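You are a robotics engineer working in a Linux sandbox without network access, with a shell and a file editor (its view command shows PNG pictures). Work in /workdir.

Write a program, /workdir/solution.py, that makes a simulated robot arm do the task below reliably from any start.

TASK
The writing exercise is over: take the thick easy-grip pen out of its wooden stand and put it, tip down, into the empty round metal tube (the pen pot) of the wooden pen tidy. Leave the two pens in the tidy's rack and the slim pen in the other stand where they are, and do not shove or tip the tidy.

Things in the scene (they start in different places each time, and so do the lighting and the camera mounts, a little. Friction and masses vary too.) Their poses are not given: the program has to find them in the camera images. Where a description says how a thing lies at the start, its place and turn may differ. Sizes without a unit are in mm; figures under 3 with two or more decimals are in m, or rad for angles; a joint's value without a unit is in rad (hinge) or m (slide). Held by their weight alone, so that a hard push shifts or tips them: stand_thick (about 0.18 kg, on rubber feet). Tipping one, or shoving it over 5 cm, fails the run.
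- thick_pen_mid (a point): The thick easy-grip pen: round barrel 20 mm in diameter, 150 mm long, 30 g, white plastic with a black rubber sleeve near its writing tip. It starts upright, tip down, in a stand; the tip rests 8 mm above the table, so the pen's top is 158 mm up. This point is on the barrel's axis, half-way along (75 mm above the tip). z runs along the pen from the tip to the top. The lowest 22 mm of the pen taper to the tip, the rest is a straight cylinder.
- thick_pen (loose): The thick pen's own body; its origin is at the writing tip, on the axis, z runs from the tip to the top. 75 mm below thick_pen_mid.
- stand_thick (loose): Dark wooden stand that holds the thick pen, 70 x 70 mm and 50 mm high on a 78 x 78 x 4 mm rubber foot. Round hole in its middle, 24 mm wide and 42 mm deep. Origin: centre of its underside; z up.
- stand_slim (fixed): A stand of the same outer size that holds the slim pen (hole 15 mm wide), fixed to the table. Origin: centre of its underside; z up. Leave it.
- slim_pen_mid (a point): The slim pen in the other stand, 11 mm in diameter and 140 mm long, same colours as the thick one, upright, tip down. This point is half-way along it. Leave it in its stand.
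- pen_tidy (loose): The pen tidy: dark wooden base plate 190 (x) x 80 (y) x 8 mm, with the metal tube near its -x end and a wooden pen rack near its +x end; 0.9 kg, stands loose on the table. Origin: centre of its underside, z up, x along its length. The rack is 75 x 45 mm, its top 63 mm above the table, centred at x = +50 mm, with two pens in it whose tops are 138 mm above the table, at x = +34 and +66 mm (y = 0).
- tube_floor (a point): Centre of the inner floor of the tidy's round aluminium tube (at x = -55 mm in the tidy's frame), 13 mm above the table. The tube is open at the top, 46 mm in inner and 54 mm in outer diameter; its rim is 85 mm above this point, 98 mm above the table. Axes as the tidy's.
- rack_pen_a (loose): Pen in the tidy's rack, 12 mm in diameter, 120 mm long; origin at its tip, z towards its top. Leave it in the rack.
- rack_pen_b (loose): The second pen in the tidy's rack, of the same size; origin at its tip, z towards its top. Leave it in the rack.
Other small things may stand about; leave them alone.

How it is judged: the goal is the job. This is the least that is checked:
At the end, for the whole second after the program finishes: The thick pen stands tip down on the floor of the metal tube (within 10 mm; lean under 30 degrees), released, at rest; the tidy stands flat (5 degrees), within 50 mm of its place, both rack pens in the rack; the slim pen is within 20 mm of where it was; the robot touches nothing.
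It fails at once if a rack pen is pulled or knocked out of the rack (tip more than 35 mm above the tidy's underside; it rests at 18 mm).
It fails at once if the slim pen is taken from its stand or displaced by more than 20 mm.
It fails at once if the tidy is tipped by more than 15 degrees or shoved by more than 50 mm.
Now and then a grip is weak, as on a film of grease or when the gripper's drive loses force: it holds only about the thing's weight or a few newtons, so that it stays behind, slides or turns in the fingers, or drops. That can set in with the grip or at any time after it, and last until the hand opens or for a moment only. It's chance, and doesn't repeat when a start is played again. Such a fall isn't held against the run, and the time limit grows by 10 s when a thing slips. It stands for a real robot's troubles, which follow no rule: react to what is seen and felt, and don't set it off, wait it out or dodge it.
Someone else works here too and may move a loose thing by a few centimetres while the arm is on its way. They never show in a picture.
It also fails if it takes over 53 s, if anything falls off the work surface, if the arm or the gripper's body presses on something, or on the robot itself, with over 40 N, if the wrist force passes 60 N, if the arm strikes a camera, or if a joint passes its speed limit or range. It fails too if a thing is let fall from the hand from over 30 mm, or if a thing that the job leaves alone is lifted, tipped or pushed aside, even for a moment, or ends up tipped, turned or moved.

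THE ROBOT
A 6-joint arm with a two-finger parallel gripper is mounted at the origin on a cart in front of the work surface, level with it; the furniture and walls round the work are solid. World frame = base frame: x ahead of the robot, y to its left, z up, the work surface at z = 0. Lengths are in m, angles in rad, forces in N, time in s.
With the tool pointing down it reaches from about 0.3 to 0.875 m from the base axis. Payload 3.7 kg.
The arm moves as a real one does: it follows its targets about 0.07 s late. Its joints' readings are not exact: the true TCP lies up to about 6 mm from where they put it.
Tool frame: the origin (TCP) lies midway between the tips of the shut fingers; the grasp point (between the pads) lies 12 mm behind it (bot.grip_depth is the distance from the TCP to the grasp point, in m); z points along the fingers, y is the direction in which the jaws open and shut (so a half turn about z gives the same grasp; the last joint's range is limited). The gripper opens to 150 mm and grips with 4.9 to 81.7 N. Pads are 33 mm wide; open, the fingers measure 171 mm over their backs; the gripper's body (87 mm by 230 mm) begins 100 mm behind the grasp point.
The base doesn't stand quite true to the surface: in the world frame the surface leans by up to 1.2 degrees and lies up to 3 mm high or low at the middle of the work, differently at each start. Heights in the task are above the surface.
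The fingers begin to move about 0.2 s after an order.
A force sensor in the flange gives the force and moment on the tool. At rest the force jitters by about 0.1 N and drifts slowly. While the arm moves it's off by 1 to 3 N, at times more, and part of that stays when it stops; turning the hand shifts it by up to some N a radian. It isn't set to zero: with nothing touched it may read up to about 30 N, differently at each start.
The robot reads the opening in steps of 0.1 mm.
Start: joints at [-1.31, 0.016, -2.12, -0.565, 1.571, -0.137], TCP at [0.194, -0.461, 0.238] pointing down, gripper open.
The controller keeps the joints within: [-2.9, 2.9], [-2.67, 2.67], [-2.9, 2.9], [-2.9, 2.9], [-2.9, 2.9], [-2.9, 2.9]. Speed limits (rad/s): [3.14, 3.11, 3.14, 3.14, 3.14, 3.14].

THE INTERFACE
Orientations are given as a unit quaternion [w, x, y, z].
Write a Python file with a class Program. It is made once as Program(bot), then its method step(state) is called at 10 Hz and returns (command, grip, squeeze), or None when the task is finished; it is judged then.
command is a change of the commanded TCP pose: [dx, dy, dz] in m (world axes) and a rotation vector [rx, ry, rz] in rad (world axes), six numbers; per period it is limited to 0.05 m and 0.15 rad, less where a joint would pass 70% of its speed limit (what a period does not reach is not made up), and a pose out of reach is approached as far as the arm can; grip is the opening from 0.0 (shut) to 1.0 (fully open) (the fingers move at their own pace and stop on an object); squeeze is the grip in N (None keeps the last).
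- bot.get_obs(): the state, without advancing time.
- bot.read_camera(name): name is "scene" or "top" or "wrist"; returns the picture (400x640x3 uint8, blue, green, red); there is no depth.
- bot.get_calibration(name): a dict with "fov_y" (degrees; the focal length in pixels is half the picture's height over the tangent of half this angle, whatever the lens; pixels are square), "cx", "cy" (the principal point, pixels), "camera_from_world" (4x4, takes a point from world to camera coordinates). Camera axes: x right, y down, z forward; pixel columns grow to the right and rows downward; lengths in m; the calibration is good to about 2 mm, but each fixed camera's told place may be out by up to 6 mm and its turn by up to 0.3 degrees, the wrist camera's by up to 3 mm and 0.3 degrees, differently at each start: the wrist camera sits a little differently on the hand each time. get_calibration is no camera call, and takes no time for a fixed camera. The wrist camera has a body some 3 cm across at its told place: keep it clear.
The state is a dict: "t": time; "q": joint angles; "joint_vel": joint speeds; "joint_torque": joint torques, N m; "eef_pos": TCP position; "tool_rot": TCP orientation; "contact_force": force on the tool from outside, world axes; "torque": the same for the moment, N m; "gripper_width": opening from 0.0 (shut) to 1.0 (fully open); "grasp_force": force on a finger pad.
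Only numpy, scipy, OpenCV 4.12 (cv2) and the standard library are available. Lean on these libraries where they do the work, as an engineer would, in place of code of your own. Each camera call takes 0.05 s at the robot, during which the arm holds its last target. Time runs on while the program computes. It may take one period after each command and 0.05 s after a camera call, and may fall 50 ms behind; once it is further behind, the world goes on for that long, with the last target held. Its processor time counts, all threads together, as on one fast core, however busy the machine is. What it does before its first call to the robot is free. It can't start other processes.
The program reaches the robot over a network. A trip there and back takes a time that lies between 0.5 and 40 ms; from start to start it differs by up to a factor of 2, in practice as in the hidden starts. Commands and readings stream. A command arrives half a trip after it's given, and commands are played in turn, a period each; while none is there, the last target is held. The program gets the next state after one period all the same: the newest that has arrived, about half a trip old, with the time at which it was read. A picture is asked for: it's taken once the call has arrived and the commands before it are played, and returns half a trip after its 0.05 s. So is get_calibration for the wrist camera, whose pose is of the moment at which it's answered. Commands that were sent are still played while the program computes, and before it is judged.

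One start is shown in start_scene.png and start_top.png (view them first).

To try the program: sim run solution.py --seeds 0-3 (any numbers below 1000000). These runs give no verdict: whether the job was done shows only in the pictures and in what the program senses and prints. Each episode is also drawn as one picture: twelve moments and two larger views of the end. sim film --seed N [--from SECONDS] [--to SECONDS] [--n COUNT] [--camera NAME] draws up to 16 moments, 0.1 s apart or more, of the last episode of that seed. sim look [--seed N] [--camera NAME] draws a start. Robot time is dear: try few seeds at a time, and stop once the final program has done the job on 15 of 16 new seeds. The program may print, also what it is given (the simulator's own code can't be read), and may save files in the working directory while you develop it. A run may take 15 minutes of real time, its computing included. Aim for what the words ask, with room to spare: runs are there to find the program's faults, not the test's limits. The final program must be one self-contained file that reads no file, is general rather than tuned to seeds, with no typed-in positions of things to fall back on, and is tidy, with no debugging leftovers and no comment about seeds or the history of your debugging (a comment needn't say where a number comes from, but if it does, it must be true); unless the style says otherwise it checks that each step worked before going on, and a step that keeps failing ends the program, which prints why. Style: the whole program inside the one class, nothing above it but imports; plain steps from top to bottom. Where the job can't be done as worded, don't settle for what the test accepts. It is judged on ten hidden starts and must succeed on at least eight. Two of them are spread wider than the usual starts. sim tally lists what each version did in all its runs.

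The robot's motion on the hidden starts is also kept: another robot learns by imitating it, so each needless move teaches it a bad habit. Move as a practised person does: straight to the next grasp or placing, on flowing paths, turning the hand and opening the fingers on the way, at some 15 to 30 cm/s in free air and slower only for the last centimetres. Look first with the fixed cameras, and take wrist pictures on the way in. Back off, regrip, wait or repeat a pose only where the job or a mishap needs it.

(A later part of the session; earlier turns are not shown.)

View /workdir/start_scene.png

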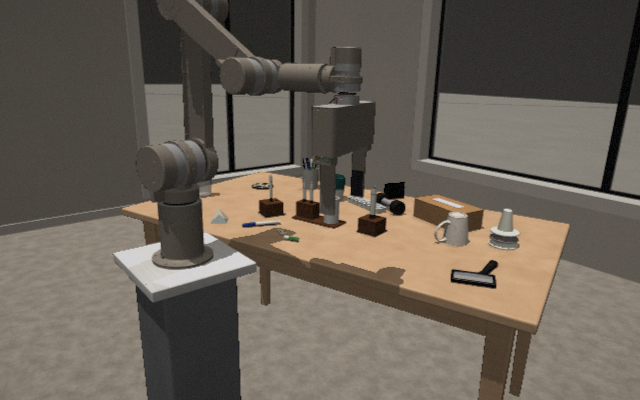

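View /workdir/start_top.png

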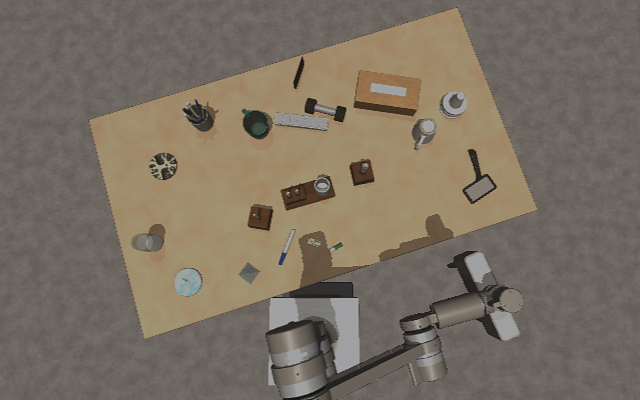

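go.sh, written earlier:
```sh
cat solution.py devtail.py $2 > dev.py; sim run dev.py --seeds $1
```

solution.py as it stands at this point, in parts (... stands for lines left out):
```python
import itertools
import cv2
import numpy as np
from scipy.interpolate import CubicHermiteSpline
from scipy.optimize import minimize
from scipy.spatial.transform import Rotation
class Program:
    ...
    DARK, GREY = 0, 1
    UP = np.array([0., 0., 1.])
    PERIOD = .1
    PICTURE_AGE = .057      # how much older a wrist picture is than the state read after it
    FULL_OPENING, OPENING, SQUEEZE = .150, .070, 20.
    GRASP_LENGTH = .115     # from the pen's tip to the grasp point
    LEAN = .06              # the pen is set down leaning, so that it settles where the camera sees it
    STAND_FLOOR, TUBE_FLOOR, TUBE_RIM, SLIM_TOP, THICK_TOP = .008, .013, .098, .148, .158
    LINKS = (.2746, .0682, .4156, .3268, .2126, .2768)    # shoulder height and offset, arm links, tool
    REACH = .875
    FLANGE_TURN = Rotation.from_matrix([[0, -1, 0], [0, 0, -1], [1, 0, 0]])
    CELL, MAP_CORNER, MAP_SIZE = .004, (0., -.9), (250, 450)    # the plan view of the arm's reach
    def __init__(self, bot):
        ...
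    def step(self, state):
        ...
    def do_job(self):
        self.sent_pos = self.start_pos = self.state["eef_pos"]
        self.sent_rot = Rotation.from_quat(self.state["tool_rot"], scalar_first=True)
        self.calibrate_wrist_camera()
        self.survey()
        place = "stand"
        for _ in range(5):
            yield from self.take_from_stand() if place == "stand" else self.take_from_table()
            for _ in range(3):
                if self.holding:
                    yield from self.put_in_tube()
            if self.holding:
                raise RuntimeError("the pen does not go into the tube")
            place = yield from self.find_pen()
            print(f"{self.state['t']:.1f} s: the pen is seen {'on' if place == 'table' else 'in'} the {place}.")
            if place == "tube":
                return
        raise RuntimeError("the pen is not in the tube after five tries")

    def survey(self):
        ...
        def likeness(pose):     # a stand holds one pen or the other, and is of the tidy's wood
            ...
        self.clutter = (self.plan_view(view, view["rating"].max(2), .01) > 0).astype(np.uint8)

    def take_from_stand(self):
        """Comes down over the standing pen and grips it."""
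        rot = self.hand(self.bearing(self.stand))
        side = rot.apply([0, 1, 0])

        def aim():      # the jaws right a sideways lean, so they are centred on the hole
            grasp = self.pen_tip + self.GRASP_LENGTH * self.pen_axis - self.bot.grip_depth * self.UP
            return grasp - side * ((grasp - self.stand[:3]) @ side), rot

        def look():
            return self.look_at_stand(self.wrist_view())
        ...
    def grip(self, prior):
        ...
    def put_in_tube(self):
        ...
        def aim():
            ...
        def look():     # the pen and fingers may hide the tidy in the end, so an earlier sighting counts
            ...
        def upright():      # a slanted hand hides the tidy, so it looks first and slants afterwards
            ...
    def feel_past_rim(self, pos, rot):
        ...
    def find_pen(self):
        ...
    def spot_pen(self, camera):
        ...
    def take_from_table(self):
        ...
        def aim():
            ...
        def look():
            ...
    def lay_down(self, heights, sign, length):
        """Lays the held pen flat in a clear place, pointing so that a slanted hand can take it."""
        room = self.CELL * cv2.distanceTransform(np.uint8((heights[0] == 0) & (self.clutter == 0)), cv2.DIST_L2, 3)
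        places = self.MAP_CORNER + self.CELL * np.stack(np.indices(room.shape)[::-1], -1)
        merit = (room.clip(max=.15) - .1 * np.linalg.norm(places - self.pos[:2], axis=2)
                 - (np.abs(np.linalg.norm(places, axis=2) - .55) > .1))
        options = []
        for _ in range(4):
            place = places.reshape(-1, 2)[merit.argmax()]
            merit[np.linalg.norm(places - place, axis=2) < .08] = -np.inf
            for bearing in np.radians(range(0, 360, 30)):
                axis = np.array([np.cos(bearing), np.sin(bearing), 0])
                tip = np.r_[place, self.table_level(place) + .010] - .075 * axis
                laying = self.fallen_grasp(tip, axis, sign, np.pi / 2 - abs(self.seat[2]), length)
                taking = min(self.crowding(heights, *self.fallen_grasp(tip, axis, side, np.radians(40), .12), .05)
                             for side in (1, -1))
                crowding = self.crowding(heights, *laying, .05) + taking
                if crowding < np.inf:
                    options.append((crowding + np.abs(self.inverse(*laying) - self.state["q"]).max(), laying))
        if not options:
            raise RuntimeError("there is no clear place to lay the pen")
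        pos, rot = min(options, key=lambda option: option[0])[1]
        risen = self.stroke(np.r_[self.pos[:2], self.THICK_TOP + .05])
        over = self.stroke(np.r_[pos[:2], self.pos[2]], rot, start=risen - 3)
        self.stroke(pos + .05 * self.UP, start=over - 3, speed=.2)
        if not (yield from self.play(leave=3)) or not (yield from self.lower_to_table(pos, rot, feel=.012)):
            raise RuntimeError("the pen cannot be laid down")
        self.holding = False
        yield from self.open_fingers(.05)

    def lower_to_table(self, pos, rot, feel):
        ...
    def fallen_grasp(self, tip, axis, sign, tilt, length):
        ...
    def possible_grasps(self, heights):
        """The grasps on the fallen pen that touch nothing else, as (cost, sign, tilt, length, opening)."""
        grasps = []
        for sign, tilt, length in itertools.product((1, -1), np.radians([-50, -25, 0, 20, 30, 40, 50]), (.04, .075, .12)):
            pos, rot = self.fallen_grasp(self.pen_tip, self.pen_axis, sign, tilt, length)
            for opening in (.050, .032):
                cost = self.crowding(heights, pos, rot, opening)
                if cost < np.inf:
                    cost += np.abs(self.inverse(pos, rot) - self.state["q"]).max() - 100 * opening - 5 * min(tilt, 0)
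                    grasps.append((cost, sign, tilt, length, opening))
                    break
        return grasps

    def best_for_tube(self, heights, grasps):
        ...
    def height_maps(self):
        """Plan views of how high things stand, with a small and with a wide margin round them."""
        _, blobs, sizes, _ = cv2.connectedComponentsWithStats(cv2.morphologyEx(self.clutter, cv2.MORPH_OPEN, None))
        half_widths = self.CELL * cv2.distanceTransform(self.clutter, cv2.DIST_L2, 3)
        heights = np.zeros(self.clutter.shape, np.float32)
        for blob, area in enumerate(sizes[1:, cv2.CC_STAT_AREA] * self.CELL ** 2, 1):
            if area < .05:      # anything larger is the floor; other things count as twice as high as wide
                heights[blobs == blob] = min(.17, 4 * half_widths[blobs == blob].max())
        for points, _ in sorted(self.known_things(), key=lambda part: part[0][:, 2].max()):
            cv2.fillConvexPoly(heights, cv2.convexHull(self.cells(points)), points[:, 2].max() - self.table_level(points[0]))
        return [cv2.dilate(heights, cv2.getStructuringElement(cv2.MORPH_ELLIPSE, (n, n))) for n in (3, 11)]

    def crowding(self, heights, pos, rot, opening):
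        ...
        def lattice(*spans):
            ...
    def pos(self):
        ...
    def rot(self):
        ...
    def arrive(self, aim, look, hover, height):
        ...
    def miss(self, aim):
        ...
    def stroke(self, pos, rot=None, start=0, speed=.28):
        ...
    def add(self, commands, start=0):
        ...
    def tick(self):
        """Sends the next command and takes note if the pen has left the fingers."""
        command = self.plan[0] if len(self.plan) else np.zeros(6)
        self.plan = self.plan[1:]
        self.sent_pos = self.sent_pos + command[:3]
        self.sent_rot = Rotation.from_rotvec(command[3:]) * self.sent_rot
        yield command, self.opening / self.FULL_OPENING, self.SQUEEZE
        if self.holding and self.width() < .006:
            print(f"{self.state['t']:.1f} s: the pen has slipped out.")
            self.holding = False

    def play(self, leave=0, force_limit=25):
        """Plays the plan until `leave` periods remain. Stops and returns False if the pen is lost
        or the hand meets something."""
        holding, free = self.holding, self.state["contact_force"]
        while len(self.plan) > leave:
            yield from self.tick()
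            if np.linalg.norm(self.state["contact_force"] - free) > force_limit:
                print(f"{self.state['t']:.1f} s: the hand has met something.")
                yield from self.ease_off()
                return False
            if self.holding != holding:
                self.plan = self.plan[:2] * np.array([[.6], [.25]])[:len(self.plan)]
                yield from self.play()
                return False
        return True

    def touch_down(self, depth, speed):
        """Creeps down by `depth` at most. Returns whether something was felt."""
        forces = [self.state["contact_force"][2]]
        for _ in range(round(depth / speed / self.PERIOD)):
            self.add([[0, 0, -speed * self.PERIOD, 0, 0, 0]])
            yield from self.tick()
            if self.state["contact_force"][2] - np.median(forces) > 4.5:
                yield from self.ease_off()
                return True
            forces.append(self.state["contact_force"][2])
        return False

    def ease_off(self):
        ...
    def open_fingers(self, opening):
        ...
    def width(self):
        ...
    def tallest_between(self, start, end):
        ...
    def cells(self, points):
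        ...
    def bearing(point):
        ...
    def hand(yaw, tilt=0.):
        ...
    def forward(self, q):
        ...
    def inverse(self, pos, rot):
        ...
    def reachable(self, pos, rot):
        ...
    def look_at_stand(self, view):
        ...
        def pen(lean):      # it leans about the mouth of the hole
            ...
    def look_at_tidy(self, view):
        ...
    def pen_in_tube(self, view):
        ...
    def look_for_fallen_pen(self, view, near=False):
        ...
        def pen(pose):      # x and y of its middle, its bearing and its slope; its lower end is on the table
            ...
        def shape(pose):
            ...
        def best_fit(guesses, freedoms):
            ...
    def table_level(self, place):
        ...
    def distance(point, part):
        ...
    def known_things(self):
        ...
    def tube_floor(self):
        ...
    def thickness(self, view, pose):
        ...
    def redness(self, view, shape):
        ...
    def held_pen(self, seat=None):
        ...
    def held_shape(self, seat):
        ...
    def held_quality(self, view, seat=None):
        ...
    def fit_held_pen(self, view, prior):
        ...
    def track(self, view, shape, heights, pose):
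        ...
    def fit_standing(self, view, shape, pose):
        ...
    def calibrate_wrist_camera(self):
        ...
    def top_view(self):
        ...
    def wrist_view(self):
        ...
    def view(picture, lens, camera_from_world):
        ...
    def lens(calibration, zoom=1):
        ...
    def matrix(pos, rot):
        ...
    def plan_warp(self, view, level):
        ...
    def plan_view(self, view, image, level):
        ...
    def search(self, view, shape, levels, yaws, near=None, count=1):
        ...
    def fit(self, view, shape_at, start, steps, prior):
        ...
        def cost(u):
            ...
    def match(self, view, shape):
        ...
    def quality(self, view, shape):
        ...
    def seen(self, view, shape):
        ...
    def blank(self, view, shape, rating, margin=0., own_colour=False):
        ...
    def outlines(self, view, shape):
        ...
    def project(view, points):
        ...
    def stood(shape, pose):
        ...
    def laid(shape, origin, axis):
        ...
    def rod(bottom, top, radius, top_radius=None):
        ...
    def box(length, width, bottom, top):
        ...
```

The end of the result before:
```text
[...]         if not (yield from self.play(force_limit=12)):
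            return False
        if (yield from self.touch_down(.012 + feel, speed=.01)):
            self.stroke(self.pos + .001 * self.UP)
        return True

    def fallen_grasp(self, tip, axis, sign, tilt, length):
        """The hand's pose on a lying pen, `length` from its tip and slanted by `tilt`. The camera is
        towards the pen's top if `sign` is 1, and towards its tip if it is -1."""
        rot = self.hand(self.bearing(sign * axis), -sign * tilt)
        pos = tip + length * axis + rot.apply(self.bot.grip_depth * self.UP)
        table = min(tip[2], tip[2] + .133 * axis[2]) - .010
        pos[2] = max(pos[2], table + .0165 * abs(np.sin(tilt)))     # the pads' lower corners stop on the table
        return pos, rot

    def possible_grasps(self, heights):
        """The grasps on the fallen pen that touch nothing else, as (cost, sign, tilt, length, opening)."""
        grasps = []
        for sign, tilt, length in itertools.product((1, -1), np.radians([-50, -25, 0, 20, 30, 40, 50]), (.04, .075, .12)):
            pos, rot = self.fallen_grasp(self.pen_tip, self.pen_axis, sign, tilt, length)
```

```bash
cd /workdir; python3 - <<'E'
s=open('solution.py').read()
def rep(a,b):
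    global s
    assert s.count(a)==1,a
    s=s.replace(a,b)
def between(a,b,new):
    global s
    i=s.index(a);j=s.index(b,i);s=s[:i]+new+s[j:]
between('''        holding, free = self.holding''','''    def touch_down''','''        holding, forces = self.holding, [self.state["contact_force"]]
        while len(self.plan) > leave:
            yield from self.tick()
            forces = forces[-3:] + [self.state["contact_force"]]    # only recent ones: the offset turns with the hand
            if np.linalg.norm(forces[-1] - forces[0]) > force_limit:
                print(f"{self.state['t']:.1f} s: the hand has met something.")
                yield from self.ease_off()
                return False
            if self.holding != holding:     # brake, and go no lower, since the pen may stand underneath
                self.plan = self.plan[:2] * np.array([[.6], [.25]])[:len(self.plan)]
                self.plan[:, 2] = self.plan[:, 2].clip(min=0)
                yield from self.play()
                return False
        return True

''')
rep('''self.width() < .006:
            print(f"{self.state['t']:.1f} s: the pen has slipped out.")
            self.holding = False''','''self.width() < .014:
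            print(f"{self.state['t']:.1f} s: the pen has slipped out.")
            self.holding, self.opening = False, self.OPENING''')
rep('''        if not (yield from self.play(leave=3)) or not (yield from self.lower_to_table(pos, rot, feel=.012)):
            raise''','''        down = (yield from self.play(leave=3)) and (yield from self.lower_to_table(pos, rot, feel=.012))
        if self.holding and not down:
            raise''')
rep('''yield from self.take_from_stand() if place == "stand" else self.take_from_table()''','''yield from (self.take_from_stand() if place == "stand" else self.take_from_table())''')
rep("# the jaws right a sideways lean, so they are centred on the hole","# centred on the hole sideways, because the shutting jaws push a leaning pen upright")
rep('''        for sign, tilt, length in itertools.product((1, -1), np.radians([-50, -25, 0, 20, 30, 40, 50]), (.04, .075, .12)):''',
'''        tilts = np.radians([-50, -25, 0, 20, 30, 40, 50])
        for sign, tilt, length in itertools.product((1, -1), tilts, (.04, .075, .12)):''')
rep('''            cv2.fillConvexPoly(heights, cv2.convexHull(self.cells(points)), points[:, 2].max() - self.table_level(points[0]))''',
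'''            top = points[:, 2].max() - self.table_level(points[0])
            cv2.fillConvexPoly(heights, cv2.convexHull(self.cells(points)), top)''')
open('solution.py','w').write(s)
E
cat > ends.py <<'E'
import sys,glob,cv2,numpy as np,os
T=[]
for s in range(int(sys.argv[1]),int(sys.argv[2])+1):
    f=max(glob.glob(f'pics/film_*_{s}.png'),key=os.path.getmtime);im=cv2.imread(f)[675:]
    t=np.hstack([im[60:400,130:470],im[40:380,640:1140]]);cv2.putText(t,str(s),(5,25),0,.8,(0,255,255),2);T.append(t)
cv2.imwrite('m.png',np.vstack([np.hstack(T[i:i+2]) for i in range(0,len(T),2)]))
E
awk 'length>120' solution.py; sim run solution.py --seeds 100-107 | grep -v drawn; python3 ends.py 100 107
```

View /workdir/m.png

```text
seed 100: ran (10.66 s, 0.3 s of it while the program computed)
  peaks (forces smoothed over 0.04 s; joint_speed as a share of its limit): {'wrist_N': 13.54, 'joint_speed': 0.24}
  printed:
    9.3 s: the pen is seen in the tube.
seed 101: ran (9.94 s, 0.22 s of it while the program computed)
  peaks (forces smoothed over 0.04 s; joint_speed as a share of its limit): {'wrist_N': 13.65, 'joint_speed': 0.28}
  printed:
    8.6 s: the pen is seen in the tube.
seed 102: ran (11.3 s, 0.32 s of it while the program computed)
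  peaks (forces smoothed over 0.04 s; joint_speed as a share of its limit): {'wrist_N': 15.98, 'joint_speed': 0.23}
  printed:
    9.9 s: the pen is seen in the tube.
seed 103: ran (9.94 s, 0.22 s of it while the program computed)
  peaks (forces smoothed over 0.04 s; joint_speed as a share of its limit): {'wrist_N': 11.97, 'joint_speed': 0.26}
  printed:
    8.6 s: the pen is seen in the tube.
seed 104: ran (12.92 s, 0.18 s of it while the program computed)
  peaks (forces smoothed over 0.04 s; joint_speed as a share of its limit): {'wrist_N': 15.16, 'joint_speed': 0.25}
  printed:
    11.5 s: the pen is seen in the tube.
seed 105: ran (9.7 s, 0.21 s of it while the program computed)
  peaks (forces smoothed over 0.04 s; joint_speed as a share of its limit): {'wrist_N': 18.19, 'joint_speed': 0.28}
  printed:
    8.3 s: the pen is seen in the tube.
seed 106: ran (10.74 s, 0.2 s of it while the program computed)
  peaks (forces smoothed over 0.04 s; joint_speed as a share of its limit): {'wrist_N': 16.47, 'joint_speed': 0.32}
  printed:
    9.3 s: the pen is seen in the tube.
seed 107: ran (10.1 s, 0.19 s of it while the program computed)
  peaks (forces smoothed over 0.04 s; joint_speed as a share of its limit): {'wrist_N': 12.21, 'joint_speed': 0.4}
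  printed:
    8.7 s: the pen is seen in the tube.
8 run
```

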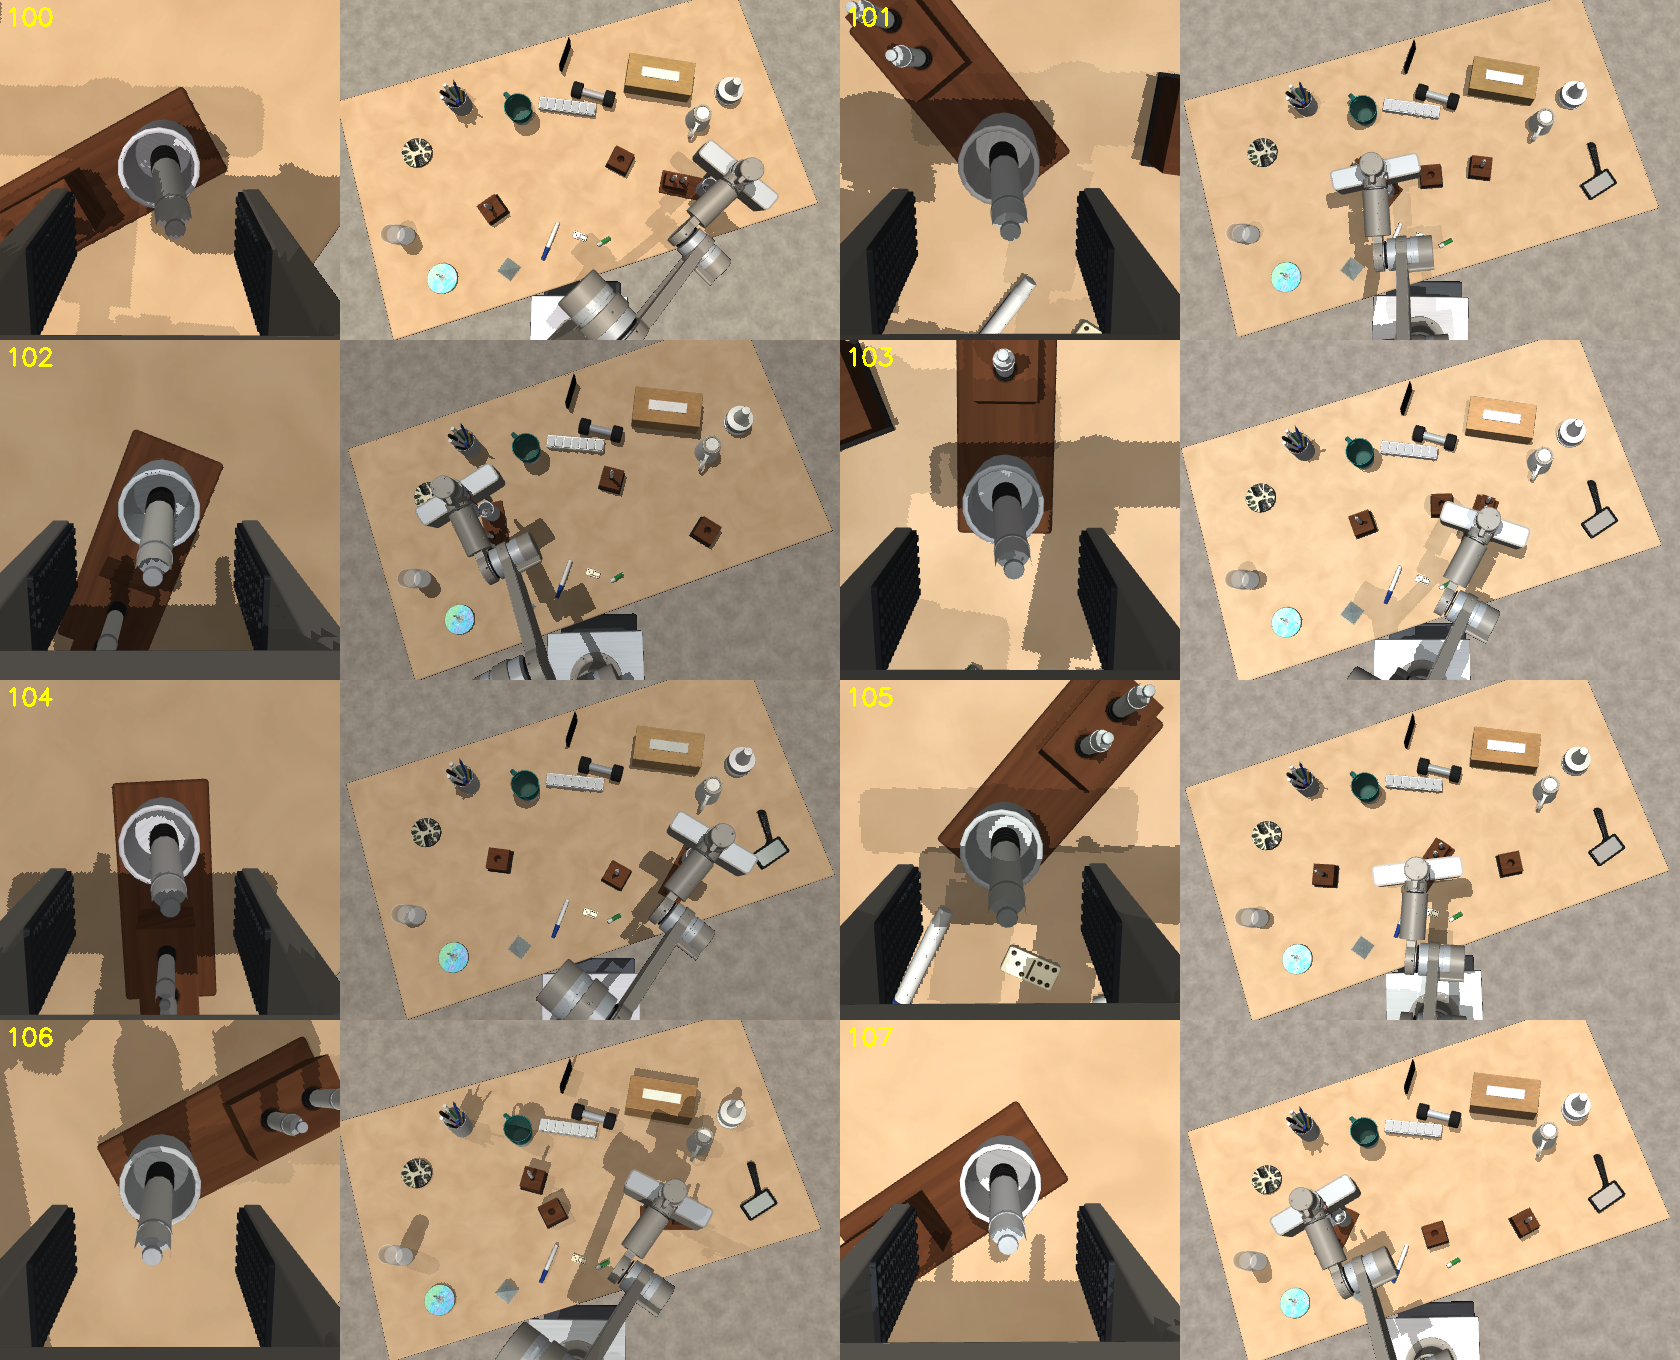

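```bash
cd /workdir; (sh go.sh 25-26 drop.py; sh go.sh 27 stay.py) | grep "^seed\|peaks\| s: \|Stopped\|Error\|Trace\|grasp"; sim run solution.py --seeds 108-115 | grep -v drawn; python3 ends.py 108 115
```

View /workdir/m.png

```text
seed 25: ran (8.56 s, 0.2 s of it while the program computed)
  peaks (forces smoothed over 0.04 s; joint_speed as a share of its limit): {'wrist_N': 3.1, 'joint_speed': 0.26}
    6.0 s: the pen has slipped out.
    6.5 s: the pen is seen in the tube.
seed 26: ran (39.21 s, 0.87 s of it while the program computed)
  peaks (forces smoothed over 0.04 s; joint_speed as a share of its limit): {'wrist_N': 30.45, 'joint_speed': 0.45}
    6.5 s: the pen has slipped out.
    7.4 s: the pen is seen on the table.
    grasp 2 [ 9.8 -1.   0.  75.  50. ] None
    20.9 s: the pen is seen on the table.
    grasp 38 [ -4.3  -1.   40.  120.   50. ] 315
    37.2 s: the pen is seen in the tube.
seed 25 drawn, picture: /workdir/pics/film_53_25.png
seed 26 drawn, picture: /workdir/pics/film_53_26.png
seed 27: ran (15.73 s, 0.28 s of it while the program computed)
  peaks (forces smoothed over 0.04 s; joint_speed as a share of its limit): {'wrist_N': 19.07, 'joint_speed': 0.28}
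    5.7 s: the pen has slipped out.
    6.2 s: the pen is seen in the stand.
    13.7 s: the pen is seen in the tube.
seed 27 drawn, picture: /workdir/pics/film_54_27.png
seed 108: ran (9.87 s, 0.27 s of it while the program computed)
  peaks (forces smoothed over 0.04 s; joint_speed as a share of its limit): {'wrist_N': 20.54, 'joint_speed': 0.35}
  printed:
    8.5 s: the pen is seen in the tube.
seed 109: ran (10.25 s, 0.24 s of it while the program computed)
  peaks (forces smoothed over 0.04 s; joint_speed as a share of its limit): {'wrist_N': 19.26, 'joint_speed': 0.32}
  printed:
    8.9 s: the pen is seen in the tube.
seed 110: ran (10.3 s, 0.17 s of it while the program computed)
  peaks (forces smoothed over 0.04 s; joint_speed as a share of its limit): {'wrist_N': 12.87, 'joint_speed': 0.28}
  printed:
    8.9 s: the pen is seen in the tube.
seed 111: ran (9.55 s, 0.35 s of it while the program computed)
  peaks (forces smoothed over 0.04 s; joint_speed as a share of its limit): {'wrist_N': 21.41, 'joint_speed': 0.36}
  printed:
    8.1 s: the pen is seen in the tube.
seed 112: ran (12.63 s, 0.17 s of it while the program computed)
  peaks (forces smoothed over 0.04 s; joint_speed as a share of its limit): {'wrist_N': 10.46, 'joint_speed': 0.31}
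  printed:
    11.2 s: the pen is seen in the tube.
seed 113: ran (11.11 s, 0.21 s of it while the program computed)
  peaks (forces smoothed over 0.04 s; joint_speed as a share of its limit): {'wrist_N': 13.78, 'joint_speed': 0.25}
  printed:
    9.7 s: the pen is seen in the tube.
seed 114: ran (9.89 s, 0.17 s of it while the program computed)
  peaks (forces smoothed over 0.04 s; joint_speed as a share of its limit): {'wrist_N': 12.12, 'joint_speed': 0.23}
  printed:
    8.5 s: the pen is seen in the tube.
seed 115: ran (10.63 s, 0.18 s of it while the program computed)
  peaks (forces smoothed over 0.04 s; joint_speed as a share of its limit): {'wrist_N': 14.04, 'joint_speed': 0.31}
  printed:
    9.2 s: the pen is seen in the tube.
8 run
```

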